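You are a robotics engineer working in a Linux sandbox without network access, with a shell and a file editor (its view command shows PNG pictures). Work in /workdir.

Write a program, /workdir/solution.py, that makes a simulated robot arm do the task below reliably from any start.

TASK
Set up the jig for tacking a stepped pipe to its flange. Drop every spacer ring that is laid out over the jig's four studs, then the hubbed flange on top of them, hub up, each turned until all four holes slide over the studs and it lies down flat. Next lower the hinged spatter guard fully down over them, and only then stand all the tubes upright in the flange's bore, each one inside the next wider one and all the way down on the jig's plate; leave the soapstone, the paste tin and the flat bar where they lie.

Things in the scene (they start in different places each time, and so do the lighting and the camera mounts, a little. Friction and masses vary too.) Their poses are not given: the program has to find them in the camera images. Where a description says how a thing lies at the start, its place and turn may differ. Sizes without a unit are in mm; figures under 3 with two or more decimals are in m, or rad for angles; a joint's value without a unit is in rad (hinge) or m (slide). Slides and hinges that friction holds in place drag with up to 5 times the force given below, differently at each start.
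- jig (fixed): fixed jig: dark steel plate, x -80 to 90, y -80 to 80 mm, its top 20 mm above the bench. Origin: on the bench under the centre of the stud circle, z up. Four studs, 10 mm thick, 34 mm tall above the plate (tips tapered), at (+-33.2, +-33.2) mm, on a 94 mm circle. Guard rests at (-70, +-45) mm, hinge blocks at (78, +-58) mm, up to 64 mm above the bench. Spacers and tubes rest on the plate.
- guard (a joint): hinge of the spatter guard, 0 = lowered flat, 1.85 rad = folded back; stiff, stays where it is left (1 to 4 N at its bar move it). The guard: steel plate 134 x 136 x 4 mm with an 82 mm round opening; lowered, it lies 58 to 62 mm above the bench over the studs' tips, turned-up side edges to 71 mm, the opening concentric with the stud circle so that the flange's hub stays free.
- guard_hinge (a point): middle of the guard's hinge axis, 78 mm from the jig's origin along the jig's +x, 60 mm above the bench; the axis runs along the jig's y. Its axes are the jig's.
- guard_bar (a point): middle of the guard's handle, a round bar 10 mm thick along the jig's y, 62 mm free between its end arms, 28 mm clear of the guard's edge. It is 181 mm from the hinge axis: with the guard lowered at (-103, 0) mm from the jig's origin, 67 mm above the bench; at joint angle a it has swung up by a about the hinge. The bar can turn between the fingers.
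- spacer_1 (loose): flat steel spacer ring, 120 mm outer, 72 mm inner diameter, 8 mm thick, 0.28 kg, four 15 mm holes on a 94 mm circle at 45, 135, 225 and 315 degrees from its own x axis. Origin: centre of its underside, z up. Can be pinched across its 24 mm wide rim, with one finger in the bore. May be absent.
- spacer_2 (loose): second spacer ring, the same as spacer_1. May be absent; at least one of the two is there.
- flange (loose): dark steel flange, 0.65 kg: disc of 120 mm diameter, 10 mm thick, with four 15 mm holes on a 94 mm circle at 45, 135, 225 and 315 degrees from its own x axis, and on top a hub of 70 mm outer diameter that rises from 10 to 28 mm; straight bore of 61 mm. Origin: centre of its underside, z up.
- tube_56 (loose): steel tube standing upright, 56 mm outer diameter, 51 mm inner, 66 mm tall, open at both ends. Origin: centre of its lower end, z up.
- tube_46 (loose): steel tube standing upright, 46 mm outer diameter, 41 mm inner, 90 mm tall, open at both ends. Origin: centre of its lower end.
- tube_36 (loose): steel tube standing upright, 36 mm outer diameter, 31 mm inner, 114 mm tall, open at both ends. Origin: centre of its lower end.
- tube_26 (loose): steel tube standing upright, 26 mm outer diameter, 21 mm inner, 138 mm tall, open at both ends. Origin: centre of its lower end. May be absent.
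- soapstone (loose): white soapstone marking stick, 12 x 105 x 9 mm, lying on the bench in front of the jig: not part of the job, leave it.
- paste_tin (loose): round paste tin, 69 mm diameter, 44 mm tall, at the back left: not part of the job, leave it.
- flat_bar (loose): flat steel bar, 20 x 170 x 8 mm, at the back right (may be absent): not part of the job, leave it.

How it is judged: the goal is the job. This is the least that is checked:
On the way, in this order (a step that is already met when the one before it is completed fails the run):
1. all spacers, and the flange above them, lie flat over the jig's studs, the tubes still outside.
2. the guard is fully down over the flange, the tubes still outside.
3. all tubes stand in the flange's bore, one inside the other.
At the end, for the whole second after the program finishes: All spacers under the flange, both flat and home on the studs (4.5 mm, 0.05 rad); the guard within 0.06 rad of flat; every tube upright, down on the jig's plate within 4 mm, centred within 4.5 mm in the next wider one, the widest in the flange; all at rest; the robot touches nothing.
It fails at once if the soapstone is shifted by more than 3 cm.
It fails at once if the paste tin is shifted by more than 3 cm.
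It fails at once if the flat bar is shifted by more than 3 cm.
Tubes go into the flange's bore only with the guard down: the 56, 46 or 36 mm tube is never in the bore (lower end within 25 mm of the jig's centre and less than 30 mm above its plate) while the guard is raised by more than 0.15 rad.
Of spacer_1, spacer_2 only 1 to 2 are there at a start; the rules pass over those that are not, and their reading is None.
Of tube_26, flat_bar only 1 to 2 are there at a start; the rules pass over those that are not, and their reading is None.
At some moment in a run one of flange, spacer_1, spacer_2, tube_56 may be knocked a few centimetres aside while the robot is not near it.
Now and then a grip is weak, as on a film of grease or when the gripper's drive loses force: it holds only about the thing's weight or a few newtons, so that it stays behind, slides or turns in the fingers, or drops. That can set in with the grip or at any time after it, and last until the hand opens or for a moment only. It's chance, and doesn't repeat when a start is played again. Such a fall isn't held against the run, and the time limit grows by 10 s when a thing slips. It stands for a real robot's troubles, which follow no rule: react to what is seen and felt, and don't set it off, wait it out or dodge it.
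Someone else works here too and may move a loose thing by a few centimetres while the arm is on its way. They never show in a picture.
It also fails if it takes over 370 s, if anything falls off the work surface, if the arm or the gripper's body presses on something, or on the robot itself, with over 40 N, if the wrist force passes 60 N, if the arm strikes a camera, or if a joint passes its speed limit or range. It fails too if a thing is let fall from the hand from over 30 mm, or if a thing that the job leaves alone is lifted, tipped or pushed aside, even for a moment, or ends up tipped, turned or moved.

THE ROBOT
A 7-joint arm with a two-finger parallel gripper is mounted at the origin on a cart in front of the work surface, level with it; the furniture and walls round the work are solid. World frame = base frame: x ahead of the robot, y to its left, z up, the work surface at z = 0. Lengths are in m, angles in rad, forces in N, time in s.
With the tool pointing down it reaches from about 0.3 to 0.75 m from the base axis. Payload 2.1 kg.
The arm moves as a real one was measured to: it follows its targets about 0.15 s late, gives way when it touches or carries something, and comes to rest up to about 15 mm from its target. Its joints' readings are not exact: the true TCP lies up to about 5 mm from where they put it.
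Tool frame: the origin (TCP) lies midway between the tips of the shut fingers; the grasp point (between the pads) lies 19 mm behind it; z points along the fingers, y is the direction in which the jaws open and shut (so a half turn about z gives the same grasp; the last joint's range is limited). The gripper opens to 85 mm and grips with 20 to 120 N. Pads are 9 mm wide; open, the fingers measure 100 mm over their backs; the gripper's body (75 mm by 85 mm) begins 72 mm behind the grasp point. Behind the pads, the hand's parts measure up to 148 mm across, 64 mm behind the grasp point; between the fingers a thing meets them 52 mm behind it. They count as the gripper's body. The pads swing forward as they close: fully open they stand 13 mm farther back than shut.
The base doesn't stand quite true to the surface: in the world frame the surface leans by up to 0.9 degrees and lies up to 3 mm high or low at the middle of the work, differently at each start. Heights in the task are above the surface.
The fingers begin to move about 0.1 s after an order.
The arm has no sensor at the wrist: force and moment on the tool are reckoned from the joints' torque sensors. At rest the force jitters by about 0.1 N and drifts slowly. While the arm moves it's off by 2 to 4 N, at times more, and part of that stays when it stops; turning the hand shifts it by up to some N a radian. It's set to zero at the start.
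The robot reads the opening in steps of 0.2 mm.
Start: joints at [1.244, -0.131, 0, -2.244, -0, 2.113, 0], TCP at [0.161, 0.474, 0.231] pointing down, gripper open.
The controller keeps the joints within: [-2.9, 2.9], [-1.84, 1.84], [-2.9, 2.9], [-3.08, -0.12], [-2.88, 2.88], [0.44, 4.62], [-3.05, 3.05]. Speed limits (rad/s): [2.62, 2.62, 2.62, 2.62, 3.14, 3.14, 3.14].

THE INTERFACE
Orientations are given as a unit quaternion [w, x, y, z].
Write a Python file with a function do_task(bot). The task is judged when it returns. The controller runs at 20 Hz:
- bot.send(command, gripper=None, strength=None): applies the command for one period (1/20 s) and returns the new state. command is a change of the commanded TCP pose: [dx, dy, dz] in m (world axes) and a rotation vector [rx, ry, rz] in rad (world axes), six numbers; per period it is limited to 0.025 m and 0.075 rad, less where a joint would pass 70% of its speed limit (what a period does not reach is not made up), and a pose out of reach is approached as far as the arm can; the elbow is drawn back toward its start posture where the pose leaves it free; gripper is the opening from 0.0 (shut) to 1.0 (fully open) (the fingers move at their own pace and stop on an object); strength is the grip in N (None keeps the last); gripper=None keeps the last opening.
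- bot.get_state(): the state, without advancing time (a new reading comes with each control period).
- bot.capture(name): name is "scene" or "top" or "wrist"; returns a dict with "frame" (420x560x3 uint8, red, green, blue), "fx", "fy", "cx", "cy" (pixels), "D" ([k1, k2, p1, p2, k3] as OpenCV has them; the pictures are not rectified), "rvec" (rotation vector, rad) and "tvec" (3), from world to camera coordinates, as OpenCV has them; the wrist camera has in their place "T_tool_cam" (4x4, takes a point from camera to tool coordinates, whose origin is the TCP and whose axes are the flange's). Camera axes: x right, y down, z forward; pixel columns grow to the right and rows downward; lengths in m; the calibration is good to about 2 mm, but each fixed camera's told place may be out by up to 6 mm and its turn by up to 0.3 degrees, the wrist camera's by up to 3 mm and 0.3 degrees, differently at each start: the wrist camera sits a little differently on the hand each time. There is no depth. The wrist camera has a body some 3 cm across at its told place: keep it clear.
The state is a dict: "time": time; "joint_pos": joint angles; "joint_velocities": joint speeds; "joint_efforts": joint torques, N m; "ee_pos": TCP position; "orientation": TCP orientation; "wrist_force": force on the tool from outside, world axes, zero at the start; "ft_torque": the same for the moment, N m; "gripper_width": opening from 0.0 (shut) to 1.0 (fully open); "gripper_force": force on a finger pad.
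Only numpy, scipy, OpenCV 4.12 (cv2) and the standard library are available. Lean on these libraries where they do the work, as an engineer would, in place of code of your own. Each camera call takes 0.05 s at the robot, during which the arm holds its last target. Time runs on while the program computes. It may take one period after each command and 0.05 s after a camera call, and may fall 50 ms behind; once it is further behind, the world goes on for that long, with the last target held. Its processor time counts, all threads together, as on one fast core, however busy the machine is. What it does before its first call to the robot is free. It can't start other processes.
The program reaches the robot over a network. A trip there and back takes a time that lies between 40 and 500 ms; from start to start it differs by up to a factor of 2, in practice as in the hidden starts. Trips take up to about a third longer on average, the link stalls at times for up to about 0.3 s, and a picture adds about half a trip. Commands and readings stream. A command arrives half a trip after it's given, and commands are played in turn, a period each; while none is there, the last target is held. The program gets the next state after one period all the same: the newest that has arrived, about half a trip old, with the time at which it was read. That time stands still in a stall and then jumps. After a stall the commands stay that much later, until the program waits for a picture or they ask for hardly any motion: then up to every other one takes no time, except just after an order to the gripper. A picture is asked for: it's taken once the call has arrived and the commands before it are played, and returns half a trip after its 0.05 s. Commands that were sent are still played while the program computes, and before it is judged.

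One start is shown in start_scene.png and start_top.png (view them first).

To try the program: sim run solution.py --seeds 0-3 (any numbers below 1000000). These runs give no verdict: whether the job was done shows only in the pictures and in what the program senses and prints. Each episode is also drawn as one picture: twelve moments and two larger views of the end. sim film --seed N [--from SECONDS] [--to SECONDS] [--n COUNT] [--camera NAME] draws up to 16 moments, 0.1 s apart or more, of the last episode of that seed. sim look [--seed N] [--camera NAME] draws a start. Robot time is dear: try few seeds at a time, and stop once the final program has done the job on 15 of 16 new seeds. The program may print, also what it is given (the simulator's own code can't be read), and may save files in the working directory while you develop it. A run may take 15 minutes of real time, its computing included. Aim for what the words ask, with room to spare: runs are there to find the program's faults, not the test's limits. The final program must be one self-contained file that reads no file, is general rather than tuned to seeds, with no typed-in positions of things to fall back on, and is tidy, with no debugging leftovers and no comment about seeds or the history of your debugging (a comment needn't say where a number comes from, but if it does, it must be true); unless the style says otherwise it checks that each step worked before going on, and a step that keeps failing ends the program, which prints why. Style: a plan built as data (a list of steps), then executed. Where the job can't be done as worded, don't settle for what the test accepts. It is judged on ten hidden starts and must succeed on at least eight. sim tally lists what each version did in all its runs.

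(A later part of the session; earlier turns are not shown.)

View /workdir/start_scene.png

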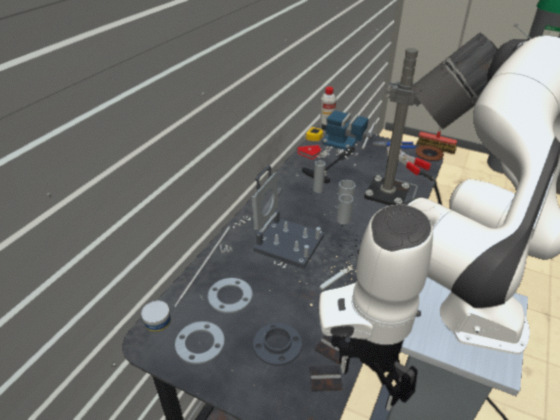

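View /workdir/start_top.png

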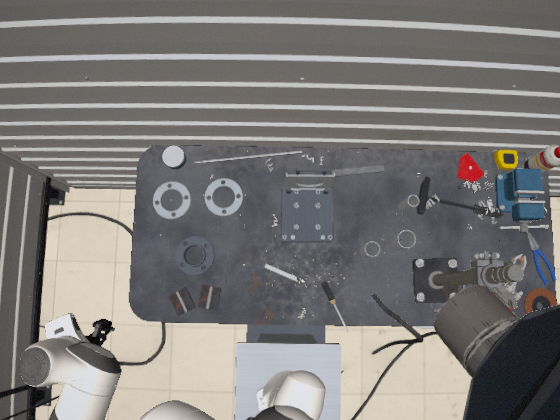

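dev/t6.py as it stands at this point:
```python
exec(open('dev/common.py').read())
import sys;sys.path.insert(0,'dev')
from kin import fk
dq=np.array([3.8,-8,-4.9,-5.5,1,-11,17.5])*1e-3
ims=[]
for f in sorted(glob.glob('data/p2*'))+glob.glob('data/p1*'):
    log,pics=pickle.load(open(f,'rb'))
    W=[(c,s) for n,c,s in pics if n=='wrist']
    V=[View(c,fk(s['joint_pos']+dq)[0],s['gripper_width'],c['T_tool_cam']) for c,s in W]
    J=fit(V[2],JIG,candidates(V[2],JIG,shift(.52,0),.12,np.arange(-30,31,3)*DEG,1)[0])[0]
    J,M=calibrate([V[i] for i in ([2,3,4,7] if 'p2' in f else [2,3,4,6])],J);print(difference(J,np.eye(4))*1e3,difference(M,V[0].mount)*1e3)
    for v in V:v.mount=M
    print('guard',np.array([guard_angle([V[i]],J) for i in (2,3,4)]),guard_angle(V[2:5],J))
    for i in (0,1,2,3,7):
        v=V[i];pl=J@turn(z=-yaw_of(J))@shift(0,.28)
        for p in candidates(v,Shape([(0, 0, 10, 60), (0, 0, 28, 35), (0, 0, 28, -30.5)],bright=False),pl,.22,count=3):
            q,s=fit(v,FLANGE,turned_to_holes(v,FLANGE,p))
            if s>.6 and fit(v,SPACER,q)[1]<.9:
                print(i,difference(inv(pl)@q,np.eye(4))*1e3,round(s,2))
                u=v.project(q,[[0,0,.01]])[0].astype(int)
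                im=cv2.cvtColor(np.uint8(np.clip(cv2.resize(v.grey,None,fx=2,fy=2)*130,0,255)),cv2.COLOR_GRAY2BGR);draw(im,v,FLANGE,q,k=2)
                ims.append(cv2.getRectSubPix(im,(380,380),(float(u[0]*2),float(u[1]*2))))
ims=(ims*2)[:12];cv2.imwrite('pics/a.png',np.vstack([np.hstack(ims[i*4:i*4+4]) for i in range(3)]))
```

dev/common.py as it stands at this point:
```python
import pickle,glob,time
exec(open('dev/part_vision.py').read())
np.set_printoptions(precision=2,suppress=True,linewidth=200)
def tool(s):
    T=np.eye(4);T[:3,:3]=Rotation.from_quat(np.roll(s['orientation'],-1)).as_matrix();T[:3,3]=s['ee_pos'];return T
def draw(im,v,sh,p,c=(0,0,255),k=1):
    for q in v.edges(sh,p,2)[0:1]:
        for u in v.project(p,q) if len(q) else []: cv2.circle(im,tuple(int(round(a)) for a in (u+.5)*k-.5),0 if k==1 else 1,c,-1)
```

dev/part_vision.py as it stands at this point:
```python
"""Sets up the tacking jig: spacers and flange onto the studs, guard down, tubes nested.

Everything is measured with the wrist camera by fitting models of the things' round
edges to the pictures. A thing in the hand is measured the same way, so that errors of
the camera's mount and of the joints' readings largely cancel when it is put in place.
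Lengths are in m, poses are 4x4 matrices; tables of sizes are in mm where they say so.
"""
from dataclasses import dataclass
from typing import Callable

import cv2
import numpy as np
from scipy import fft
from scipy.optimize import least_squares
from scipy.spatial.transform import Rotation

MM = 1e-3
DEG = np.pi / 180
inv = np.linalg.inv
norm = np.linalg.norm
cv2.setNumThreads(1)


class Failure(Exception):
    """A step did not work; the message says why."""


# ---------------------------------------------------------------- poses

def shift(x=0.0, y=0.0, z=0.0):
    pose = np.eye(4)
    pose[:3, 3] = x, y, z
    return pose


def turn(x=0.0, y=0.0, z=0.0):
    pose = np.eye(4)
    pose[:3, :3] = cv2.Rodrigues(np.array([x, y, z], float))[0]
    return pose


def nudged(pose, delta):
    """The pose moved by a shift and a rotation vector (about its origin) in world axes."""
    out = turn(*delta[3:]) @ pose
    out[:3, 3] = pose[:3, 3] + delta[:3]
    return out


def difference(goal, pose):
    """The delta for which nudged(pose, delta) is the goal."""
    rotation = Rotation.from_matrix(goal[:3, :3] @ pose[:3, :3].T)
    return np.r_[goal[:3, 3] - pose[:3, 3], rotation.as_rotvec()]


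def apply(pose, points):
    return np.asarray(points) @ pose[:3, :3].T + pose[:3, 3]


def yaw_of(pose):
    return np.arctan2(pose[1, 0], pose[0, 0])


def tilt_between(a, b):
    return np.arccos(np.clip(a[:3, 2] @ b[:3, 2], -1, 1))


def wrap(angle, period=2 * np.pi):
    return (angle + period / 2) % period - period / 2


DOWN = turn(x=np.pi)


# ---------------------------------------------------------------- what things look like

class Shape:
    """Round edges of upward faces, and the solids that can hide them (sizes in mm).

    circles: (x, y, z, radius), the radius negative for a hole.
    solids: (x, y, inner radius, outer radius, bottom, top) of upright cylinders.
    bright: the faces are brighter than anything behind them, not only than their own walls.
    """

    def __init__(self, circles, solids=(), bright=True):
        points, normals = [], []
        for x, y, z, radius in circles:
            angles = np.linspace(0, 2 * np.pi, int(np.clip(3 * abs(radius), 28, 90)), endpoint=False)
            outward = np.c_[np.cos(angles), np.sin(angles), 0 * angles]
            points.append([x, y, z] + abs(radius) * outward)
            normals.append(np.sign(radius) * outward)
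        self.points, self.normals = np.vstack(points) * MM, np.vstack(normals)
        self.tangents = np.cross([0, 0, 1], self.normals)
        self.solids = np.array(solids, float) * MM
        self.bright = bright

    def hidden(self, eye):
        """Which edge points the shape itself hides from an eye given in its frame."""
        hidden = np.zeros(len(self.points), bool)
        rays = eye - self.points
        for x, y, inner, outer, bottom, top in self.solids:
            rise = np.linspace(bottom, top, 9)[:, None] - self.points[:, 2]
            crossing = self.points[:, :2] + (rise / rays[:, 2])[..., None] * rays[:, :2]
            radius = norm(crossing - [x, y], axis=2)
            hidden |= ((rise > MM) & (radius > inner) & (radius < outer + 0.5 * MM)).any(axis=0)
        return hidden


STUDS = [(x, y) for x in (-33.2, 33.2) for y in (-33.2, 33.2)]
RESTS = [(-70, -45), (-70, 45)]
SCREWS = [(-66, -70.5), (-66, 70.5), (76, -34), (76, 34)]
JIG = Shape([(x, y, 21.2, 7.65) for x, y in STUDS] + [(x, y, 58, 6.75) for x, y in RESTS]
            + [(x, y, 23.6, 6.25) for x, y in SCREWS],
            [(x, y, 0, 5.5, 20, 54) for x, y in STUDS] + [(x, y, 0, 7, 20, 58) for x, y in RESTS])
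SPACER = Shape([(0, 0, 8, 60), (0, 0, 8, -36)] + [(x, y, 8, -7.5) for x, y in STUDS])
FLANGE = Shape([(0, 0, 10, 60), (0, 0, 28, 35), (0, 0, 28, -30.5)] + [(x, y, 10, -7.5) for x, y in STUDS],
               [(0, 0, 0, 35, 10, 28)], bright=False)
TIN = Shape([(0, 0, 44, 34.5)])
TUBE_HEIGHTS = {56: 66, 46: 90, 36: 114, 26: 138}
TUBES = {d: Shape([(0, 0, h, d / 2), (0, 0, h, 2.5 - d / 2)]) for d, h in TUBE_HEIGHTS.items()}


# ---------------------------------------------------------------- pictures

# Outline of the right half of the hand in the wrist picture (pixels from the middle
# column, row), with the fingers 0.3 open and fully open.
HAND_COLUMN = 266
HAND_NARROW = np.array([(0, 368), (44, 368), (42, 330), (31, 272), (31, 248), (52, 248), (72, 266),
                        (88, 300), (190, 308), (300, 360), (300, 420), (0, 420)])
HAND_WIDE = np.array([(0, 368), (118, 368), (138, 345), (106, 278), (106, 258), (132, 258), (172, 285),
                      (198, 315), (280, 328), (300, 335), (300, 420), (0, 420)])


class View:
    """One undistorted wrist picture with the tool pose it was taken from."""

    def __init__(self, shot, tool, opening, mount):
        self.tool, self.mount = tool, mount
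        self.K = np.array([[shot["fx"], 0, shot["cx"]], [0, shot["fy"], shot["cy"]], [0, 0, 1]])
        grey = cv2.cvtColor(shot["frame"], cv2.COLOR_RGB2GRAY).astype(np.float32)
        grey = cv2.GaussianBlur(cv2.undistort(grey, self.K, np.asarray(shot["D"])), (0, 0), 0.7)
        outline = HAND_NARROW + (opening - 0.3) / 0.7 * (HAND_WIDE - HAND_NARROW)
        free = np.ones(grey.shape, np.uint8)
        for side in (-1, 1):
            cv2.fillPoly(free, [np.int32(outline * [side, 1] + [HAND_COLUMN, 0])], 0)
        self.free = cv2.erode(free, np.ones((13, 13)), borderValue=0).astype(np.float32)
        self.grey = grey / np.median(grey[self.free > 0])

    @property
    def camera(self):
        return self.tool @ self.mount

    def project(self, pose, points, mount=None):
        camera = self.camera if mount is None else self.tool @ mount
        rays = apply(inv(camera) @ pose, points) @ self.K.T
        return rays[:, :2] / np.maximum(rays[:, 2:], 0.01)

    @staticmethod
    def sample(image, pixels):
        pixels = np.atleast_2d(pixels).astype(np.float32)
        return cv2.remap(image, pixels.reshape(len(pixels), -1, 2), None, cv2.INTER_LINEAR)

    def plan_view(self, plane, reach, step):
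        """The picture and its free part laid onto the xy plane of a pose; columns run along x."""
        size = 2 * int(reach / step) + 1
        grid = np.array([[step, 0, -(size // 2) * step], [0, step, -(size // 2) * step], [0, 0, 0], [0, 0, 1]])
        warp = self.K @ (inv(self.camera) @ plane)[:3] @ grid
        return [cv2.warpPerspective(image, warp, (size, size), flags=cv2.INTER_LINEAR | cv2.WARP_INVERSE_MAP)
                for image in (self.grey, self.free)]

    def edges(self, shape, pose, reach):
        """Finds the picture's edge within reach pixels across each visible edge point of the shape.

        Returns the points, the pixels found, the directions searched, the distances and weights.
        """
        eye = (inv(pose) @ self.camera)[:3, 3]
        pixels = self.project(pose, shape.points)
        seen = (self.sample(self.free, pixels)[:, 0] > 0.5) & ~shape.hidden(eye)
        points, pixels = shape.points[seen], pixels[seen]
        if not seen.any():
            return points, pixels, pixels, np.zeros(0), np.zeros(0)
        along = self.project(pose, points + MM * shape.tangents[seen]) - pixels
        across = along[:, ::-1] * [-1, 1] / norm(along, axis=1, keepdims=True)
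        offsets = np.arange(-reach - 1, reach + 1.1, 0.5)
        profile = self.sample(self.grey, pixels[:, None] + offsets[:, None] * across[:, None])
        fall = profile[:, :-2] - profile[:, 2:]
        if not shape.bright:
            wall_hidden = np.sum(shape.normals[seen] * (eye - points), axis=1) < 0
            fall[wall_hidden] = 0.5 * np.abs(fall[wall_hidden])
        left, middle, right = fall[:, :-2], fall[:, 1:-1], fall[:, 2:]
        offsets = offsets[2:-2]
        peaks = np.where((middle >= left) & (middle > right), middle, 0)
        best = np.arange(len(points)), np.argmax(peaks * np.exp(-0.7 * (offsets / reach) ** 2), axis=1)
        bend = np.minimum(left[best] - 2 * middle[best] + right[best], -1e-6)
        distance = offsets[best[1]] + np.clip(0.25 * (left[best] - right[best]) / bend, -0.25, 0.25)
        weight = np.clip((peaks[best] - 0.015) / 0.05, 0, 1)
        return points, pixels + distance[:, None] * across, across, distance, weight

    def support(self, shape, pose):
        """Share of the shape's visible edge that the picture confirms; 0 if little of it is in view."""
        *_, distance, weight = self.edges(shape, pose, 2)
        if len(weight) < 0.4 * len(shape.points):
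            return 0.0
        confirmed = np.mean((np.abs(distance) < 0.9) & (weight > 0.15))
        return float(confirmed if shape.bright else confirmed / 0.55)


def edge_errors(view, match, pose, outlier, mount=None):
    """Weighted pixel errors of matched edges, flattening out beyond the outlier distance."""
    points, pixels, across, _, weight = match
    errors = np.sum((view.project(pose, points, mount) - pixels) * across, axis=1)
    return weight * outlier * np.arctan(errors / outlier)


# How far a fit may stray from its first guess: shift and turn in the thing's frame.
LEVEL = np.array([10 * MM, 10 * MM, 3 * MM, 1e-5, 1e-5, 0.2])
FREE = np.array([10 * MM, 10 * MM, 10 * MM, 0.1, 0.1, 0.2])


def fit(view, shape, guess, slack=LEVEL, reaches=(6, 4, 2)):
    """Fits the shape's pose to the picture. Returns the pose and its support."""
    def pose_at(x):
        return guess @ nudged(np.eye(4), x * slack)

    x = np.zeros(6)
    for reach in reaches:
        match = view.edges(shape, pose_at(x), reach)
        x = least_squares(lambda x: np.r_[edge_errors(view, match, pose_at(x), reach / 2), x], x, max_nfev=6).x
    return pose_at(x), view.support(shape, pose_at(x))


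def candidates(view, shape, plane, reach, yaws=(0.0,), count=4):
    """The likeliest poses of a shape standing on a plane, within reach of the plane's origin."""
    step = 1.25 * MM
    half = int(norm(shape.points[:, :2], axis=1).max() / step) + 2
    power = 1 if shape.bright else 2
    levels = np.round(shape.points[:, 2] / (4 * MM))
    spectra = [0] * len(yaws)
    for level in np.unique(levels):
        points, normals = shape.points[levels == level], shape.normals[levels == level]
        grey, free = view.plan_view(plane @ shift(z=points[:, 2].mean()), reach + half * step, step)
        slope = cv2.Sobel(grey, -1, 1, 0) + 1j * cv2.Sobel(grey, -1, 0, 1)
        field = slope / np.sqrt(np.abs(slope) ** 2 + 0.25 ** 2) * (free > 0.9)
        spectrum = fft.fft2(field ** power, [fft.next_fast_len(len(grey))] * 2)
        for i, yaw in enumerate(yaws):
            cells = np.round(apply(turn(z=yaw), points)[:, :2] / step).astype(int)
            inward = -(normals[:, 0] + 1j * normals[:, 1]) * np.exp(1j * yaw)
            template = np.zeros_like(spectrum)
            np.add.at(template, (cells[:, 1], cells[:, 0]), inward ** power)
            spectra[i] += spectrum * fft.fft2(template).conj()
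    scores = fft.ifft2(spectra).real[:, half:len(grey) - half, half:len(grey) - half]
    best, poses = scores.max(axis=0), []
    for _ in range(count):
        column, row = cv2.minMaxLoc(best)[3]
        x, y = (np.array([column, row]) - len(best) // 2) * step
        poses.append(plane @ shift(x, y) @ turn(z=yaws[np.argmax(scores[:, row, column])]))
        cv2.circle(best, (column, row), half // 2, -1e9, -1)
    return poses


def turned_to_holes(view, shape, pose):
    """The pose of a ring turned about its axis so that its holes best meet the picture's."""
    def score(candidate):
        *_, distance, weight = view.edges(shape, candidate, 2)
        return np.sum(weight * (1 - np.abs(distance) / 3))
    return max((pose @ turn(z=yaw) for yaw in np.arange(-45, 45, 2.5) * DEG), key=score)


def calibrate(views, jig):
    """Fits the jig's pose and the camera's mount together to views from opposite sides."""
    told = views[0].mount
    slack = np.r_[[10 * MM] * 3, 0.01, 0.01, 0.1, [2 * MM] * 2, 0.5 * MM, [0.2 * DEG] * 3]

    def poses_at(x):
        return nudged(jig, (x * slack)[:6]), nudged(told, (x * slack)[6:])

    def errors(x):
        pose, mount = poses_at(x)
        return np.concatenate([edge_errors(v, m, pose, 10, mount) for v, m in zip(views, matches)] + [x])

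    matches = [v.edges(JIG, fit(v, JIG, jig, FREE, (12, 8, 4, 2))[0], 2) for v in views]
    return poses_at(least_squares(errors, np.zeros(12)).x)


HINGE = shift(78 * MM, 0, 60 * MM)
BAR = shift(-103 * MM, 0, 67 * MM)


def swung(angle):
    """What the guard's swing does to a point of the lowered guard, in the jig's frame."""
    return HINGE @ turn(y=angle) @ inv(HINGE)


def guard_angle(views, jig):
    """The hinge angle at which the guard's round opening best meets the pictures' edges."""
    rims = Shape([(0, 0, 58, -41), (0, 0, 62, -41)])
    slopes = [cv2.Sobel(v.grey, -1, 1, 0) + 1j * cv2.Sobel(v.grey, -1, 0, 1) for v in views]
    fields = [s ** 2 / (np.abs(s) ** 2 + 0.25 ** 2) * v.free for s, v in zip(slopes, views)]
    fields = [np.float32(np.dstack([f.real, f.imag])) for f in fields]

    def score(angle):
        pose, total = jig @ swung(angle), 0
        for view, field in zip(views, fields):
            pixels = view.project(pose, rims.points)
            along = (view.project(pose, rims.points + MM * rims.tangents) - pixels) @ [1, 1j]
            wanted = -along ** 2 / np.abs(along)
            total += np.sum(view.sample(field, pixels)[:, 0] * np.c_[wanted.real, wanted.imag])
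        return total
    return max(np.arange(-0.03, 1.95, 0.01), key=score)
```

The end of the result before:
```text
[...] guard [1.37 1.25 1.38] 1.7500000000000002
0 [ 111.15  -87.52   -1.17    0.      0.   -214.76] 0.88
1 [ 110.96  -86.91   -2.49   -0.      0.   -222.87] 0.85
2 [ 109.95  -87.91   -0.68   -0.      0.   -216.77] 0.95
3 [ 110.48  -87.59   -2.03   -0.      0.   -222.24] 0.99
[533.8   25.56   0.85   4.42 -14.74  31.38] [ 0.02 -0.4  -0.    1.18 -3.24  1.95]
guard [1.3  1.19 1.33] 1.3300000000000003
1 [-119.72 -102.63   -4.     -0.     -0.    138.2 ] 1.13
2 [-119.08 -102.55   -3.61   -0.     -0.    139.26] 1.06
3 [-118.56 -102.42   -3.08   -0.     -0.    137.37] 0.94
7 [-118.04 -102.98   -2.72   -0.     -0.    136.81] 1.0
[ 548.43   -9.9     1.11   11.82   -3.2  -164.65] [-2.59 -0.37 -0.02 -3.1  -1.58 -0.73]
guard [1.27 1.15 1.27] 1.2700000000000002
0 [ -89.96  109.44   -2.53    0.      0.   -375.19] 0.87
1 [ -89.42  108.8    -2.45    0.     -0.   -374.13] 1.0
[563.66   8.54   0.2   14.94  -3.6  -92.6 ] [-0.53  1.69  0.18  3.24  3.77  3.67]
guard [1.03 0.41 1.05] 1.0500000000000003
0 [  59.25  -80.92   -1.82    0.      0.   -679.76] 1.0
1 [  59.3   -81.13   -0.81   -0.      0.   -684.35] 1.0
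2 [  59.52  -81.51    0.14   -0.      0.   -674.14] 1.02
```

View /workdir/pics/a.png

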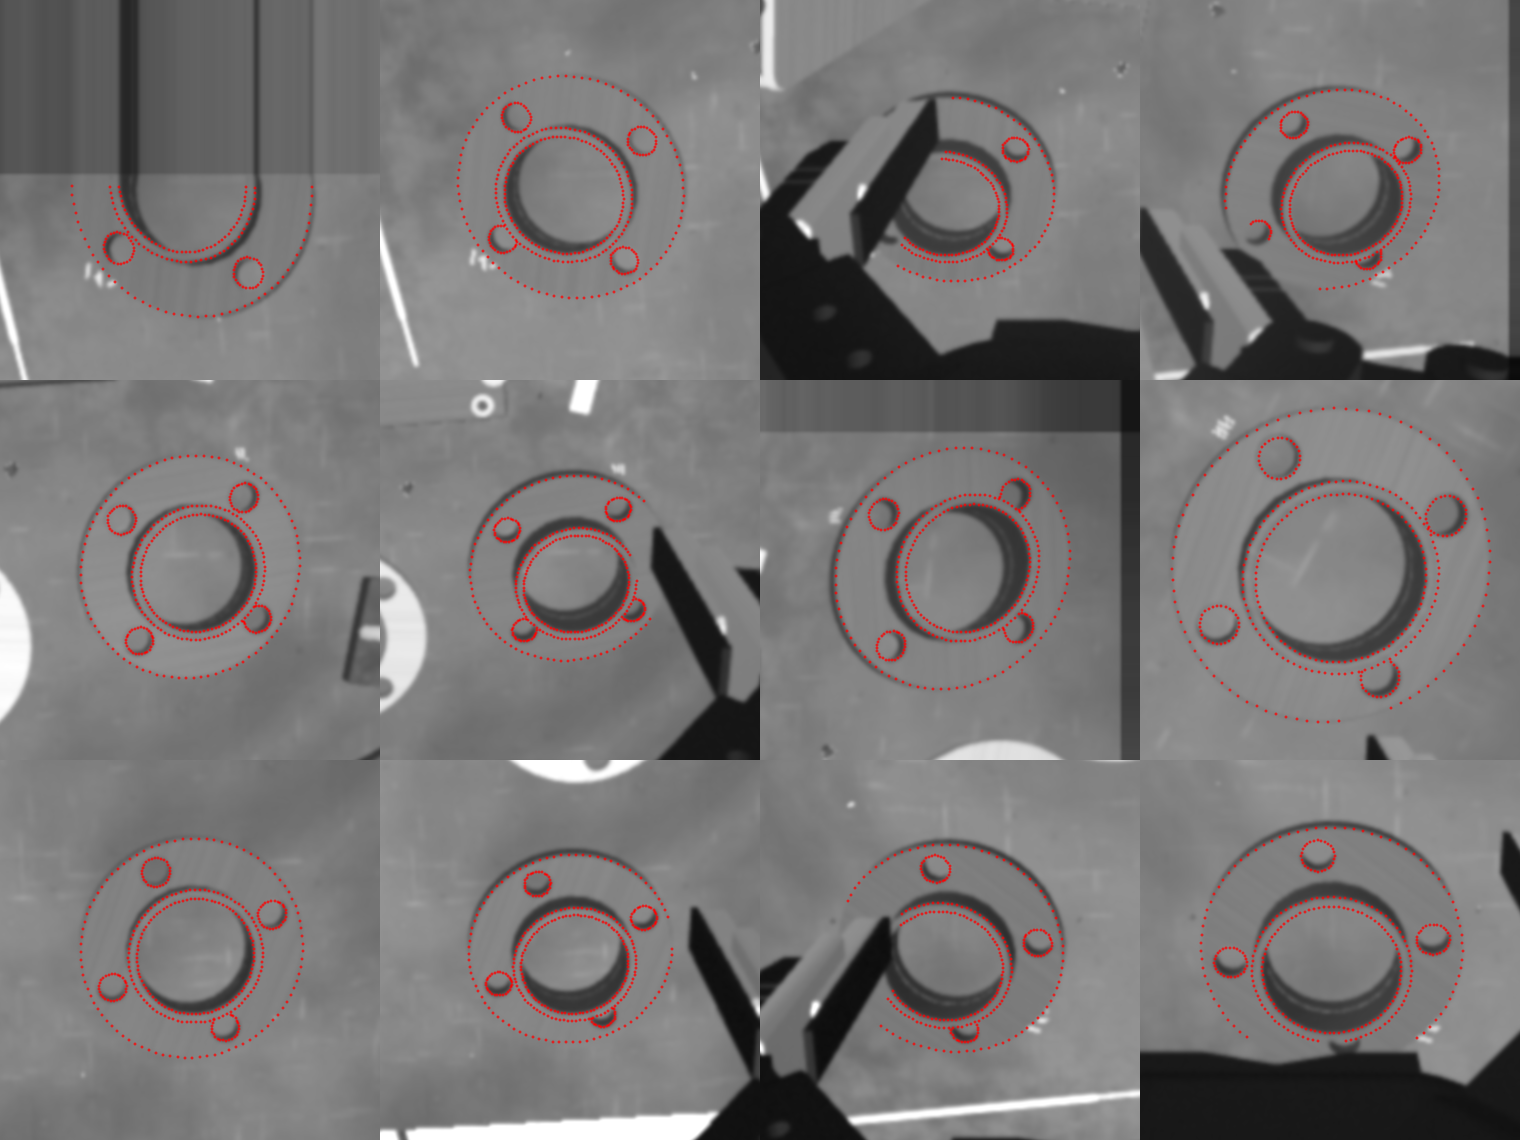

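```bash
cd /workdir; python3 - <<'E'
s=open('dev/part_vision.py').read()
s=s.replace('''            total += np.sum(view.sample(field, pixels)[:, 0] * np.c_[wanted.real, wanted.imag])
''','''            sight = (inv(pose) @ view.camera)[:3, 3] - [0, 0, 60 * MM]
            facing = min(1.0, abs(sight[2]) / norm(sight) / 0.3)  # seen edge-on, any line would fit
            total += facing ** 2 * np.sum(view.sample(field, pixels)[:, 0] * np.c_[wanted.real, wanted.imag])
''')
open('dev/part_vision.py','w').write(s)
E
python3 dev/t6.py | grep guard
cat > dev/part_arm.py <<'E'


# ---------------------------------------------------------------- the arm

PERIOD = 0.05
FULL_OPENING = 85 * MM
GRIP = 100.0

# Modified Denavit-Hartenberg rows (a, d, alpha); the last one reaches to the TCP.
LINKS = [(0, 0.333, 0), (0, 0, -90), (0, 0.316, 90), (0.0825, 0, 90),
         (-0.0825, 0.384, -90), (0, 0, 90), (0.088, 0.2984, 90)]
LINKS = [turn(x=alpha * DEG) @ shift(a, 0, d) for a, d, alpha in LINKS]
# True joint angles less the readings, from a camera calibration of this arm.
JOINT_OFFSETS = np.array([3.8, -8.0, -4.9, -5.5, 1.0, -11.0, 17.5]) * 1e-3
# The arm behaves as springs in the joints and at the tool, held back by dry friction (N m).
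JOINT_SPRINGS = np.array([40, 30, 50, 25, 35, 25, 10.0])
TOOL_SPRINGS = np.array([400, 400, 400, 15, 15, 15.0])
FRICTION = np.array([0.25, 0.8, 0.25, 0.7, 0.75, 1.1, 0.28])


def kinematics(joints):
    """The tool's pose and Jacobian."""
    frames = [np.eye(4)]
    for link, angle in zip(LINKS, joints):
        frames.append(frames[-1] @ link @ turn(z=angle))
    axes, origins = np.array(frames)[1:, :3, 2], np.array(frames)[1:, :3, 3]
    return frames[-1], np.vstack([np.cross(axes, origins[-1] - origins).T, axes.T])


def heading(tool):
    """The tool's yaw, taken within the last joint's range about the direction of reach."""
    azimuth = np.arctan2(tool[1, 3], tool[0, 3])
    return azimuth + wrap(yaw_of(tool) - azimuth)


def between(start, end):
    """The straight way between two tool poses as a function of 0..1, and its length and turn."""
    first, last = heading(start), heading(end)
    leans = [turn(z=-yaw) @ pose for yaw, pose in ((first, start), (last, end))]
    lean = difference(leans[1], leans[0])[3:]
    offset = end[:3, 3] - start[:3, 3]

    def pose_at(share):
        pose = turn(z=first + share * (last - first)) @ turn(*(share * lean)) @ leans[0]
        pose[:3, 3] = start[:3, 3] + share * offset
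        return pose
    return pose_at, norm(offset), abs(last - first) + norm(lean)


def tip_setback(opening):
    """How far the fingertips stand behind the TCP: they swing back as the jaws open."""
    return 56.4 * MM - np.sqrt((56.7 * MM) ** 2 - (opening / 2 - 5.5 * MM) ** 2)


class Slipped(Failure):
    """The thing in the hand has moved in the fingers or left them."""


class Arm:
    """Drives the soft arm to true tool poses by making up for its friction, load and bias."""

    def __init__(self, bot):
        self.bot = bot
        self.read(bot.get_state())
        self.command = self.reported
        self.goal = self.pose
        self.bias = np.array([0, -0.6, 0, 0.4, 0, 0.15, 0.0])
        self.sliding = np.zeros(7)  # the way each joint is being pushed, -1..1
        self.weight, self.weight_at = 0.0, np.zeros(3)
        self.jaws = FULL_OPENING
        self.least_opening = 0.0  # below this, the thing held is gone
        self.mount = np.array(bot.capture("wrist")["T_tool_cam"])
        before = bot.get_state()["time"]
        for _ in range(2):
            bot.capture("wrist")
        self.trip = max(((bot.get_state()["time"] - before) / 2 - PERIOD) / 1.5, PERIOD)

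    def read(self, state):
        self.state = state
        self.reported = kinematics(state["joint_pos"])[0]
        self.pose, self.jacobian = kinematics(state["joint_pos"] + JOINT_OFFSETS)
        self.opening = state["gripper_width"] * FULL_OPENING
        self.force = np.array(state["wrist_force"])

    def stiffness(self):
        return np.diag(JOINT_SPRINGS) + self.jacobian.T * TOOL_SPRINGS @ self.jacobian

    def step(self, goal):
        """Heads for the goal for one period."""
        motion = np.linalg.pinv(self.jacobian) @ difference(goal, self.goal)
        self.sliding = np.clip(self.sliding + motion / 0.5e-3, -1, 1)
        self.goal = goal
        lift = np.array([0, 0, self.weight])
        load = self.jacobian.T @ np.r_[lift, np.cross(goal[:3, :3] @ self.weight_at, lift)]
        stretch = np.linalg.solve(self.stiffness(), self.bias + FRICTION * self.sliding + load)
        delta = difference(nudged(goal, self.jacobian @ (stretch - JOINT_OFFSETS)), self.command)
        delta /= max(1.0, norm(delta[:3]) / 0.022, norm(delta[3:]) / 0.07)
        self.command = nudged(self.command, delta)
        self.read(self.bot.send(delta, gripper=self.jaws / FULL_OPENING, strength=GRIP))
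        if self.opening < self.least_opening:
            self.least_opening = 0.0
            raise Slipped("it fell out of the fingers")

    def hold(self, seconds):
        for _ in range(int(np.ceil(seconds / PERIOD))):
            self.step(self.goal)

    def wait(self, reading, tolerance, limit=2.0):
        """Waits for the commands sent to take effect and then for the reading to stop changing."""
        self.hold(self.trip + 0.15)
        history = {}
        for _ in range(int(limit / PERIOD)):
            history[self.state["time"]] = reading()
            recent = list(history.values())[-3:]
            if len(recent) == 3 and norm(recent[0] - recent[2]) < tolerance:
                return
            self.step(self.goal)

    def wait_still(self):
        self.wait(lambda: apply(self.pose, [[0, 0, 0.1], [0.1, 0, 0]]), 0.4 * MM)

    def move(self, end, speed=0.35):
        pose_at, length, angle = between(self.goal, end)
        seconds = max(np.pi / 2 * max(length / speed, angle / 1.25), 2.2 * np.sqrt(length))
        for phase in np.linspace(0, np.pi, int(seconds / PERIOD) + 3)[1:]:
            self.step(pose_at(0.5 - 0.5 * np.cos(phase)))

    def settle(self, tolerance, point=(0, 0, 0), tries=5):
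        """Corrects the arm until a point of the tool is within the tolerance of its goal."""
        for _ in range(tries):
            self.wait_still()
            error = difference(self.goal, self.pose)
            miss = apply(self.goal, point) - apply(self.pose, point)
            if norm(miss * [1, 1, 0.5]) < tolerance and norm(error[3:]) < 10 * tolerance:
                return
            joints = np.linalg.pinv(self.jacobian) @ error
            self.bias += self.stiffness() @ joints
            self.sliding = np.clip(joints / 1e-3, -1, 1)
        self.wait_still()

    def press(self, end, speed, limit):
        """Moves to the end pose unless the upward force rises by the limit first."""
        pose_at, length, _ = between(self.goal, end)
        rest = self.force[2]
        for share in np.linspace(0, 1, int(length / speed / PERIOD) + 2)[1:]:
            self.step(pose_at(share))
            if self.force[2] - rest > limit:
                break
        self.wait_still()

    def relax(self):
        """Stops pushing and carrying: stays where the hand is."""
        self.goal, self.sliding, self.weight = self.pose, np.zeros(7), 0.0

    def set_jaws(self, opening):
        self.jaws, self.least_opening = opening, 0.0
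        self.hold(0.1)
        self.wait(lambda: self.opening, 0.3 * MM)

    def look(self):
        shot = self.bot.capture("wrist")
        self.read(self.bot.get_state())
        return View(shot, self.pose, self.state["gripper_width"], self.mount)
E
cat > dev/part_job.py <<'E'


# ---------------------------------------------------------------- the things

@dataclass(frozen=True)
class Kind:
    name: str
    shape: Shape
    radius: float
    height: float
    mass: float
    width: float  # across the place where it is gripped
    tips: float  # height of the fingertips above its underside when it is gripped
    gap: float  # room on either side between it and the pads before and after the grip
    aside: float = 0.0  # of the grip from its axis
    holed: bool = False
    jaw_turn: float = 0.0  # of the hand from the hole pattern


SPACER_RING = Kind("spacer", SPACER, 60 * MM, 8 * MM, 0.28, 24 * MM, 0.0, 8 * MM, aside=48 * MM, holed=True)
# Turned by this much, the fingers miss the studs and the wrist misses the raised guard.
HUBBED_FLANGE = Kind("flange", FLANGE, 60 * MM, 28 * MM, 0.65, 70 * MM, 12.5 * MM, 7.5 * MM, holed=True,
                     jaw_turn=-20 * DEG)
PIPES = [Kind(f"tube_{d}", TUBES[d], d / 2 * MM, h * MM, 0.22, d * MM, (h - 19) * MM, 10 * MM)
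         for d, h in TUBE_HEIGHTS.items()]
PASTE_TIN = Kind("paste tin", TIN, 34.5 * MM, 44 * MM, 0, 0, 0, 0)

PLATE_TOP, STUD_TOP = 20 * MM, 54 * MM


@dataclass(eq=False)
class Thing:
    kind: Kind
    pose: np.ndarray
    placed: bool = False


def spot(view, kind, plane, reach, count=3):
    """Poses and supports of the things of a kind that stand on a plane near its origin, best first."""
    outline = {SPACER: SPACER_OUTLINE, FLANGE: FLANGE_OUTLINE}.get(kind.shape, kind.shape)
    found = []
    for guess in candidates(view, outline, plane, reach, count=count):
        pose, support = fit(view, kind.shape, turned_to_holes(view, kind.shape, guess) if kind.holed else guess)
        if support > (0.85 if kind.shape.bright else 0.7) and abs((inv(plane) @ pose)[2, 3]) < 14 * MM:
            if kind.shape is not FLANGE or fit(view, SPACER, pose)[1] < 0.85:
                found.append((pose, support))
    return sorted(found, key=lambda item: -item[1])


def distance(a, b):
    return norm(a[:2, 3] - b[:2, 3])


def hand_discs(opening):
    """The hand as discs (x, y, z of the lowest part, radius) in the tool's frame."""
    half = opening / 2 / MM
    fingers = [(0, side * y, z, radius) for side in (-1, 1)
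               for y, z, radius in ((half + 4, 0, 7), (half + 11, -32, 14), (half + 14, -52, 20), (56, -70, 20))]
    body_camera_wrist = [(0, 0, -70, 22), (0, 0, -88, 46), (-70, -4, -150, 24), (0, 0, -188, 48), (42, 42, -188, 34)]
    return np.array(fingers + body_camera_wrist) * MM


def clearance(tool, discs, columns):
    """Least gap between discs carried by the tool and columns (x, y, top, radius) on the bench."""
    centres = apply(tool, discs[:, :3])[:, None]
    beside = norm(centres[..., :2] - columns[:, :2], axis=2) - discs[:, 3:] - columns[:, 3]
    return np.maximum(beside, centres[..., 2] - columns[:, 2]).min(initial=1.0)


def raised(pose, by):
    return shift(z=by) @ pose


# ---------------------------------------------------------------- the job

SURVEY_HEIGHT = 0.30


def survey_pose(y, yaw):
    return shift(0.52, y, SURVEY_HEIGHT) @ turn(z=yaw * DEG) @ DOWN


LEFT_SWEEP = [survey_pose(0.40, 90), survey_pose(0.23, 90)]
MIDDLE = survey_pose(0.05, 90)
RIGHT_SWEEP = [survey_pose(-0.17, -90), survey_pose(-0.30, -90)]


class Job:
    def __init__(self, bot):
        self.arm = Arm(bot)
        self.jig = None
        self.guard = 0.0
        self.things = []
        self.held = None  # the thing in the hand
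        self.in_hand = None  # and its pose in the tool's frame

    def say(self, text):
        print(f"{self.arm.state['time']:6.1f} s  {text}")

    # ---- getting about

    def bench(self, near):
        """The frame on the bench under a pose, with the jig's axes."""
        return self.jig @ shift(*(inv(self.jig) @ near)[:2, 3])

    def over_jig(self, x, y, z, yaw):
        return self.jig @ shift(x, y, z) @ turn(z=yaw * DEG) @ DOWN

    def columns(self, but=None):
        """What stands in the way, as upright columns (x, y, top, radius)."""
        plate = [(x, y, 66) for x in np.linspace(-70, 70, 8) for y in np.linspace(-62, 62, 7)]
        bar = [(x, y, 67) for x in (-103, -87) for y in np.linspace(-36, 36, 5)]
        guard = apply(self.jig @ swung(self.guard), np.array(plate + bar) * MM) + [0, 0, 5 * MM]
        columns = [(*point, 10 * MM) for point in guard]
        columns += [(*apply(self.jig, [x * MM, y * MM, 58 * MM]), 12 * MM) for x, y in RESTS + STUDS]
        columns += [(*apply(t.pose, [0, 0, t.kind.height]), t.kind.radius) for t in self.things if t is not but]
        return np.array(columns)

    def travel(self, end, but=None):
        """Goes up, across and down to a tool pose, by the lowest way that keeps clear of everything."""
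        arm = self.arm
        discs = hand_discs(max(arm.jaws, arm.opening))
        if self.held:
            discs = np.vstack([discs, [*self.in_hand[:3, 3], self.held.kind.radius]])
        columns = self.columns(self.held or but)
        lowest = max(arm.goal[2, 3], end[2, 3])
        side = np.sign(sum((inv(self.jig) @ pose)[1, 3] for pose in (arm.goal, end)))
        detours = [[]] + [[apply(self.jig, [x, side * y, 0])] for x, y in ((-0.03, 0.18), (-0.06, 0.25))]

        def route(height, detour):
            poses = [raised(pose, height - pose[2, 3]) for pose in (arm.goal, end)]
            for point in detour:
                poses.insert(1, between(*poses)[0](0.5))
                poses[1][:2, 3] = point[:2]
            return poses

        def room(poses):
            legs = [between(a, b)[0] for a, b in zip(poses, poses[1:])]
            return min(clearance(leg(share), discs, columns) for leg in legs for share in np.linspace(0, 1, 16))

        needed = min(15 * MM, clearance(end, discs, columns) - MM)
        for height in np.arange(lowest, max(lowest, 0.33) + MM, 10 * MM):
            routes = (route(height, detour) for detour in (detours if self.guard > 0.5 else detours[:1]))
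            poses = next((poses for poses in routes if room(poses) >= needed), None)
            if poses:
                break
        else:
            raise Failure("there is no free way")
        if not self.held and room([arm.goal, end]) >= 25 * MM:
            poses = []
        for pose in poses + [end]:
            if norm(difference(pose, arm.goal)) > 1e-6:
                arm.move(pose, speed=0.25 if self.held else 0.35)

    def view_from(self, tool):
        self.travel(tool)
        self.arm.wait_still()
        return self.arm.look()

    # ---- finding things

    def survey(self):
        """Finds the jig, calibrates the camera on it and lists what lies about."""
        arm, views = self.arm, []
        arm.move(raised(arm.goal, SURVEY_HEIGHT - arm.goal[2, 3]))
        for pose in LEFT_SWEEP + [MIDDLE]:
            arm.move(pose)
            arm.wait_still()
            views.append(arm.look())
        guesses = candidates(views[-1], JIG, self.centre_of(views[-1]), 0.16, np.arange(-32, 33, 4) * DEG, count=2)
        self.jig, support = max((fit(views[-1], JIG, guess) for guess in guesses), key=lambda item: item[1])
        if support < 0.7:
            raise Failure("the jig is not to be seen")
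        for pose in (self.over_jig(-0.04, 0.04, 0.12, 90), self.over_jig(-0.04, -0.04, 0.12, -90),
                     self.over_jig(-0.04, -0.05, SURVEY_HEIGHT, -90)):
            arm.move(pose)
            arm.wait_still()
            views.append(arm.look())
        self.jig, arm.mount = calibrate(views[-4:], self.jig)
        for view in views:
            view.mount = arm.mount
        if min(view.support(JIG, self.jig) for view in views[-3:-1]) < 0.6:
            raise Failure("the pictures of the jig do not agree")
        self.guard = guard_angle([views[-4], views[-1]], self.jig)
        self.things = self.things_in(views[:2], [SPACER_RING, HUBBED_FLANGE, PASTE_TIN])
        self.things += self.things_in([self.view_from(pose) for pose in RIGHT_SWEEP], PIPES)
        missing = [kind.name for kind in [SPACER_RING, HUBBED_FLANGE] + PIPES[:3] if not self.all_of(kind)]
        if missing:
            raise Failure("not found: " + ", ".join(missing))
        self.say("found " + ", ".join(thing.kind.name for thing in self.things) + f"; guard at {self.guard:.2f} rad")

    def all_of(self, kind):
        return [thing for thing in self.things if thing.kind is kind]

    @staticmethod
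    def centre_of(view):
        """The point of the base's plane in the middle of the picture's free part."""
        eye, ray = view.camera[:3, 3], view.camera[:3, :3] @ [0, -0.05, 1]
        return shift(*(eye - ray * eye[2] / ray[2]))

    def things_in(self, views, kinds):
        things = []
        for kind in kinds:
            sightings = [s for view in views for s in spot(view, kind, self.bench(self.centre_of(view)), 0.22)]
            found = []
            for pose, _ in sorted(sightings, key=lambda item: -item[1]):
                if all(distance(pose, other.pose) > 70 * MM for other in found):
                    found.append(Thing(kind, pose))
            things += found[:2 if kind is SPACER_RING else 1]
        return things

    def update(self, thing, view, near=None, reach=70 * MM):
        """Looks for a loose thing near a pose (where it was, by default). Returns whether it is seen."""
        others = [t for t in self.all_of(thing.kind) if t is not thing]
        for pose, _ in spot(view, thing.kind, self.bench(thing.pose if near is None else near), reach, count=2):
            if all(distance(pose, other.pose) > 70 * MM for other in others):
                thing.pose = pose
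                return True
        return False

    def find(self, thing):
        """Takes a fresh look at a thing and its neighbours. Returns the view that shows it."""
        self.arm.jaws = FULL_OPENING
        yaw = 90 * DEG if thing.kind.holed else -60 * DEG
        height = 0.15 if thing.kind.holed else 0.2
        view = self.view_from(self.bench(thing.pose) @ turn(z=yaw) @ shift(30 * MM, 0, height) @ DOWN)
        if not self.update(thing, view):
            for pose in (LEFT_SWEEP if thing.kind.holed else RIGHT_SWEEP) + [MIDDLE]:
                view = self.view_from(pose)
                if self.update(thing, view, self.centre_of(view), 0.22):
                    break
            else:
                raise Failure("it is not to be seen")
        for other in self.things:
            if other is not thing and not other.placed and distance(other.pose, thing.pose) < 0.2:
                self.update(other, view, reach=50 * MM)
        return view

    # ---- picking

    def litter(self, thing, view):
        """Low columns for bright things on the bench round a ring, such as the soapstone."""
        step = 2 * MM
        plane = self.bench(thing.pose) @ shift(z=9 * MM)
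        grey, free = view.plan_view(plane, 0.1, step)
        bright = cv2.morphologyEx(np.uint8((grey > 1.35) & (free > 0.9)), cv2.MORPH_OPEN, np.ones((3, 3)))
        points = (np.argwhere(bright)[:, ::-1] - len(grey) // 2) * step
        points = points[norm(points, axis=1) > thing.kind.radius + 3 * MM]
        return np.c_[apply(plane, np.c_[points, np.zeros(len(points))]), np.full(len(points), step)]

    def grasp_on(self, thing, yaw):
        """The tool pose that grips a thing, with the hand turned about as far as the world yaw."""
        kind = thing.kind
        angle = yaw - yaw_of(thing.pose)
        if kind.holed:
            angle -= wrap(angle - kind.jaw_turn, np.pi / 2)
        return thing.pose @ turn(z=angle) @ shift(0, kind.aside, kind.tips - tip_setback(kind.width)) @ DOWN

    def choose_yaw(self, thing, view):
        """The turn of the hand that has room at the thing and is handy to reach."""
        kind = thing.kind
        columns = np.vstack([self.columns(thing), self.litter(thing, view)])
        discs = hand_discs(kind.width + 2 * kind.gap)
        handy, spread = {SPACER: (90, 180), FLANGE: (30, 90)}.get(kind.shape, (-45, 90))

        def merit(yaw):
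            tool = self.grasp_on(thing, yaw)
            if abs(heading(tool) - np.arctan2(tool[1, 3], tool[0, 3])) > 2.7:
                return -np.inf
            return (min(clearance(tool, discs, columns), 25 * MM) - 4 * MM * abs(heading(tool) - handy * DEG)
                    - 0.2 * max(norm(tool[:2, 3]) - 0.68, 0))
        return heading(self.grasp_on(thing, max(np.arange(handy - spread, handy + spread + 1, 15) * DEG, key=merit)))

    def pick(self, thing):
        arm, kind = self.arm, thing.kind
        yaw = self.choose_yaw(thing, self.find(thing))
        arm.jaws = kind.width + 2 * kind.gap
        self.travel(raised(self.grasp_on(thing, yaw), kind.height - kind.tips + 14 * MM), but=thing)
        arm.settle(2 * MM, tries=2)
        expected = thing.pose
        if not self.update(thing, arm.look(), reach=30 * MM) or distance(thing.pose, expected) > 5 * MM:
            raise Failure("it has been moved")
        grasp = self.grasp_on(thing, yaw)
        if kind.tips > 0:
            arm.press(grasp, 0.05, 6)
            arm.settle(1.2 * MM, tries=2)
        else:
            arm.press(raised(grasp, -7 * MM), 0.035, 6)
        if arm.pose[2, 3] - grasp[2, 3] > 5.5 * MM:
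            arm.move(raised(grasp, 40 * MM))
            raise Failure("the fingers met something on the way down")
        arm.set_jaws(0.0)
        pose, support = fit(arm.look(), kind.shape, thing.pose, reaches=(14, 8, 4, 2))
        if abs(arm.opening - kind.width) > 3 * MM or support < 0.6:
            self.let_go(kind)
            raise Failure(f"the grip closed badly ({arm.opening / MM:.0f} mm)")
        self.held, self.in_hand, thing.pose = thing, inv(arm.pose) @ pose, pose
        arm.relax()
        arm.weight, arm.weight_at = 9.81 * kind.mass, self.in_hand[:3, 3]
        arm.least_opening = arm.opening - 5 * MM
        arm.move(raised(arm.goal, 20 * MM))
        arm.wait_still()
        self.check_grip()

    def check_grip(self):
        """Measures the thing in the hand anew; it must sit as it did."""
        view, kind = self.arm.look(), self.held.kind
        pose, support = fit(view, kind.shape, view.tool @ self.in_hand, HELD if kind.holed else HELD_TUBE, (12, 6, 3, 2))
        change = difference(inv(view.tool) @ pose, self.in_hand)
        DBG('grip', change * 1e3, support, self.in_hand[:3, 3] * 1e3, difference(self.in_hand, DOWN @ turn(z=yaw_of(DOWN @ self.in_hand)))[3:] * 1e3)
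        if support < 0.6 or norm(change[:3]) > 5 * MM or norm(change[3:]) > 4 * DEG:
            raise Slipped("it slid in the fingers")
        self.in_hand = inv(view.tool) @ pose

    def let_go(self, kind):
        """Opens the fingers and lifts them clear, to where the thing can be seen."""
        arm = self.arm
        self.held = None
        arm.relax()
        arm.set_jaws(min(kind.width + 1.5 * kind.gap, FULL_OPENING))
        arm.move(raised(arm.goal, 75 * MM if kind.holed else 50 * MM), speed=0.15)

    # ---- placing

    def insert(self, seat, mouth):
        """Lowers the thing in the hand through a mouth at that height above its seat, down to the seat."""
        arm = self.arm
        hover = seat @ shift(z=mouth + 8 * MM)
        self.travel(hover @ shift(z=14 * MM) @ inv(self.in_hand))
        arm.wait_still()
        self.check_grip()
        for x, y in [(0, 0), (0, 0), (2, 0), (-2, 0), (0, 2), (0, -2)]:
            aside = shift(x * MM, y * MM)
            arm.move(aside @ hover @ inv(self.in_hand))
            arm.settle(0.8 * MM, self.in_hand[:3, 3])
            DBG('hover', difference(arm.pose @ self.in_hand, hover) * 1e3)
            arm.press(aside @ seat @ shift(z=-7 * MM) @ inv(self.in_hand), 0.035, 7)
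            DBG('seat', difference(arm.pose @ self.in_hand, seat) * 1e3, arm.force)
            if (inv(seat) @ arm.pose @ self.in_hand)[2, 3] < 3.5 * MM:
                return
            self.say("it caught on the way in")
            arm.move(hover @ inv(self.in_hand))
            arm.wait_still()
            self.check_grip()
        raise Failure("it does not go in")

    def put_back(self):
        """Sets the thing in the hand down on the bench where it came from."""
        thing, arm = self.held, self.arm
        if arm.least_opening:
            self.travel(raised(thing.pose, 15 * MM) @ inv(self.in_hand))
            arm.press(raised(thing.pose, -5 * MM) @ inv(self.in_hand), 0.03, 5)
        self.let_go(thing.kind)

    def transfer(self, thing, seat, mouth, yaw):
        """Brings a thing to its seat, with the hand at about that yaw on the jig, and checks it there."""
        kind = thing.kind
        try:
            self.pick(thing)
            angle = yaw + yaw_of(self.jig) - yaw_of(seat @ inv(self.in_hand))
            seat = seat @ turn(z=angle - wrap(angle, np.pi / 2) if kind.holed else angle)
            self.insert(seat, mouth)
        except Failure:
            if self.held:
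                self.put_back()
            raise
        self.let_go(kind)
        self.arm.wait_still()
        thing.pose, support = fit(self.arm.look(), kind.shape, seat, reaches=(10, 6, 3, 2))
        error = difference(thing.pose, seat)
        DBG('placed', error * 1e3, support)
        if support < 0.6 or norm(error[:2]) > 4.5 * MM or abs(error[2]) > 4 * MM:
            raise Failure("it is not seen on its seat")
        thing.placed = True

    def stack(self, ring):
        """Drops a spacer or the flange over the studs."""
        level = PLATE_TOP + sum(t.kind.height for t in self.things if t.placed)
        yaw = 90 * DEG if ring.kind is SPACER_RING else ring.kind.jaw_turn
        self.transfer(ring, self.jig @ shift(z=level), STUD_TOP - level, yaw)

    def nest(self, tube, outer):
        """Stands a tube in the bore of the flange or of the next wider tube."""
        mouth = inv(self.jig) @ outer.pose @ shift(z=outer.kind.height)
        self.transfer(tube, self.jig @ shift(*mouth[:2, 3], PLATE_TOP), mouth[2, 3] - PLATE_TOP, -45 * DEG)

    # ---- the guard

    def on_bar(self, angle):
        """The tool pose that holds the guard's bar, the wrist leaning away from the wall."""
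        bar = (swung(angle) @ BAR)[:3, 3]
        return self.jig @ shift(*bar) @ turn(y=-0.2 * angle) @ turn(z=-90 * DEG) @ DOWN @ shift(z=15 * MM)

    def angle_held(self):
        bar = (inv(self.jig @ HINGE) @ self.arm.pose @ shift(z=-15 * MM))[:3, 3]
        flat = (inv(HINGE) @ BAR)[:3, 3]
        return np.arctan2(bar[2], -bar[0]) - np.arctan2(flat[2], -flat[0])

    def lower_guard(self):
        arm = self.arm
        arm.jaws = 38 * MM
        self.travel(self.on_bar(self.guard) @ shift(z=-55 * MM))
        arm.settle(2 * MM, tries=2)
        arm.press(self.on_bar(self.guard), 0.06, 6)
        arm.set_jaws(0.0)
        DBG('bar', arm.opening, self.angle_held())
        if abs(arm.opening - 10 * MM) < 4 * MM:
            angle, rest, drags = self.guard, arm.force, [0.0]
            while angle > -0.35:
                angle -= PERIOD * np.interp(angle, [0.05, 0.35, self.guard + 0.01], [0.14, 0.55, 0.55])
                arm.step(self.on_bar(angle))
                reached, push = self.angle_held(), norm(arm.force - rest)
                if reached > 0.15:
                    drags.append(push)
                if push > 34 or reached < -0.08 or (reached < 0.1 and push > np.median(drags[-12:]) + 7):
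                    break
            arm.wait_still()
            DBG('swept', angle, self.angle_held(), np.median(drags[-12:]), arm.force - rest)
            arm.move(arm.pose)
            arm.relax()
        arm.set_jaws(34 * MM)
        arm.move(arm.goal @ shift(z=-50 * MM), speed=0.15)
        self.guard = max(self.angle_held() - 0.3, 0.0)
        arm.jaws = FULL_OPENING
        view = self.view_from(self.over_jig(-0.03, -0.04, 0.17 if self.guard < 0.2 else SURVEY_HEIGHT, -90))
        self.guard = guard_angle([view], self.jig)
        DBG('guard', self.guard)
        if self.guard > 0.035:
            raise Failure(f"it is still up by {self.guard:.2f} rad")

    def withdraw(self):
        self.arm.move(raised(self.arm.goal, 50 * MM))
        self.arm.wait_still()


# ---------------------------------------------------------------- the plan

@dataclass
class Step:
    title: str
    action: Callable
    arguments: tuple = ()
    tries: int = 5


def plan_for(job):
    """The steps for what the survey has found."""
    flange, = job.all_of(HUBBED_FLANGE)
    tubes = [tube for kind in PIPES for tube in job.all_of(kind)]
    return ([Step(f"{ring.kind.name} onto the studs", job.stack, (ring,)) for ring in job.all_of(SPACER_RING) + [flange]]
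            + [Step("guard down", job.lower_guard)]
            + [Step(f"{tube.kind.name} into {outer.kind.name}", job.nest, (tube, outer))
               for tube, outer in zip(tubes, [flange] + tubes)]
            + [Step("withdraw", job.withdraw)])


def execute(job, steps):
    """Runs the steps in turn, each until it has worked. Returns whether all did."""
    for step in steps:
        for _ in range(step.tries):
            try:
                step.action(*step.arguments)
                job.say(f"{step.title}: done")
                break
            except Failure as failure:
                job.say(f"{step.title}: {failure}")
        else:
            job.say(f"stopping: '{step.title}' failed {step.tries} times")
            return False
    return True


def do_task(bot):
    job = Job(bot)
    if execute(job, [Step("survey", job.survey, tries=2)]):
        execute(job, plan_for(job))
E
python3 - <<'E'
s=open('dev/part_vision.py').read()
s=s.replace("TIN = Shape(","""SPACER_OUTLINE = Shape([(0, 0, 8, 60), (0, 0, 8, -36)])
FLANGE_OUTLINE = Shape([(0, 0, 10, 60), (0, 0, 28, 35), (0, 0, 28, -30.5)], bright=False)
TIN = Shape(""")
s=s.replace("FREE = np","HELD = np.array([5 * MM, 5 * MM, 3 * MM, 0.02, 0.02, 0.05])\nHELD_TUBE = np.array([5 * MM, 5 * MM, 3 * MM, 0.003, 0.003, 1e-5])\nFREE = np")
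open('dev/src.py','w').write(s+open('dev/part_arm.py').read()+open('dev/part_job.py').read())
E
cat > dev/run.py <<'E'
import pickle,time,traceback,numpy as np,os,sys,types
np.set_printoptions(precision=1,suppress=True,linewidth=200)
M=types.ModuleType('sol');sys.modules['sol']=M
exec(compile(open('/workdir/dev/src.py').read(),'src.py','exec'),M.__dict__)
class Rec:
    def __init__(s,b):s.b=b;s.log=[];s.pics=[]
    def send(s,c,**k):
        st=s.b.send(c,**k);a=getattr(J[0],'arm',None);s.log.append((st,a.goal,a.command,k['gripper']));return st
    def get_state(s):return s.b.get_state()
    def capture(s,n):
        c=s.b.capture(n);s.pics.append((n,c,s.b.get_state()));return c
J=[None]
def do_task(bot):
    r=Rec(bot)
    M.DBG=lambda *a:print('%6.1f      '%bot.get_state()['time'],*[round(float(x),3) if isinstance(x,(float,np.floating)) else x for x in a])
    i0=M.Job.__init__
    def init(s,b):J[0]=s;i0(s,b)
    M.Job.__init__=init
    try:M.do_task(r)
    except Exception:print(traceback.format_exc())
    finally:
        fn='data/r_%d.pkl'%(time.time()*100%1e8);j=J[0];print(fn,'trip',j.arm.trip)
        pickle.dump(dict(log=r.log,pics=r.pics,jig=j.jig,mount=j.arm.mount,things=[(t.kind.name,t.pose) for t in j.things]),open(fn,'wb'))
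E
time sim run dev/run.py --seeds 5
```

```text
guard [1.75 1.73 1.76] 1.7500000000000002
guard [1.62 1.63 1.63] 1.6200000000000003
guard [1.72 1.73 1.73] 1.7300000000000002
guard [1.59 0.41 0.14] 1.5900000000000003
seed 5: ran (73.8 s, 2.8 s of it while the program computed)
  peaks (forces smoothed over 0.04 s; joint_speed as a share of its limit): {'wrist_N': 26.44, 'joint_speed': 0.37}; upsets: ['tube_56 knocked at 56.1 s']
  printed:
      22.6 s  found spacer, flange, paste tin, tube_56, tube_46, tube_36, tube_26; guard at 1.62 rad
      22.6 s  survey: done
      35.6 s  spacer onto the studs: the grip closed badly (36 mm)
      44.9 s  spacer onto the studs: the grip closed badly (36 mm)
      54.0 s  spacer onto the studs: the grip closed badly (36 mm)
      63.3 s  spacer onto the studs: the grip closed badly (36 mm)
      72.3 s  spacer onto the studs: the grip closed badly (36 mm)
      72.3 s  stopping: 'spacer onto the studs' failed 5 times
    data/r_21717037.pkl trip 0.1666666666666667
seed 5 drawn, picture: /workdir/pics/film_6_5.png
1 run

real	1m48.208s
user	0m0.028s
sys	0m0.008s
```

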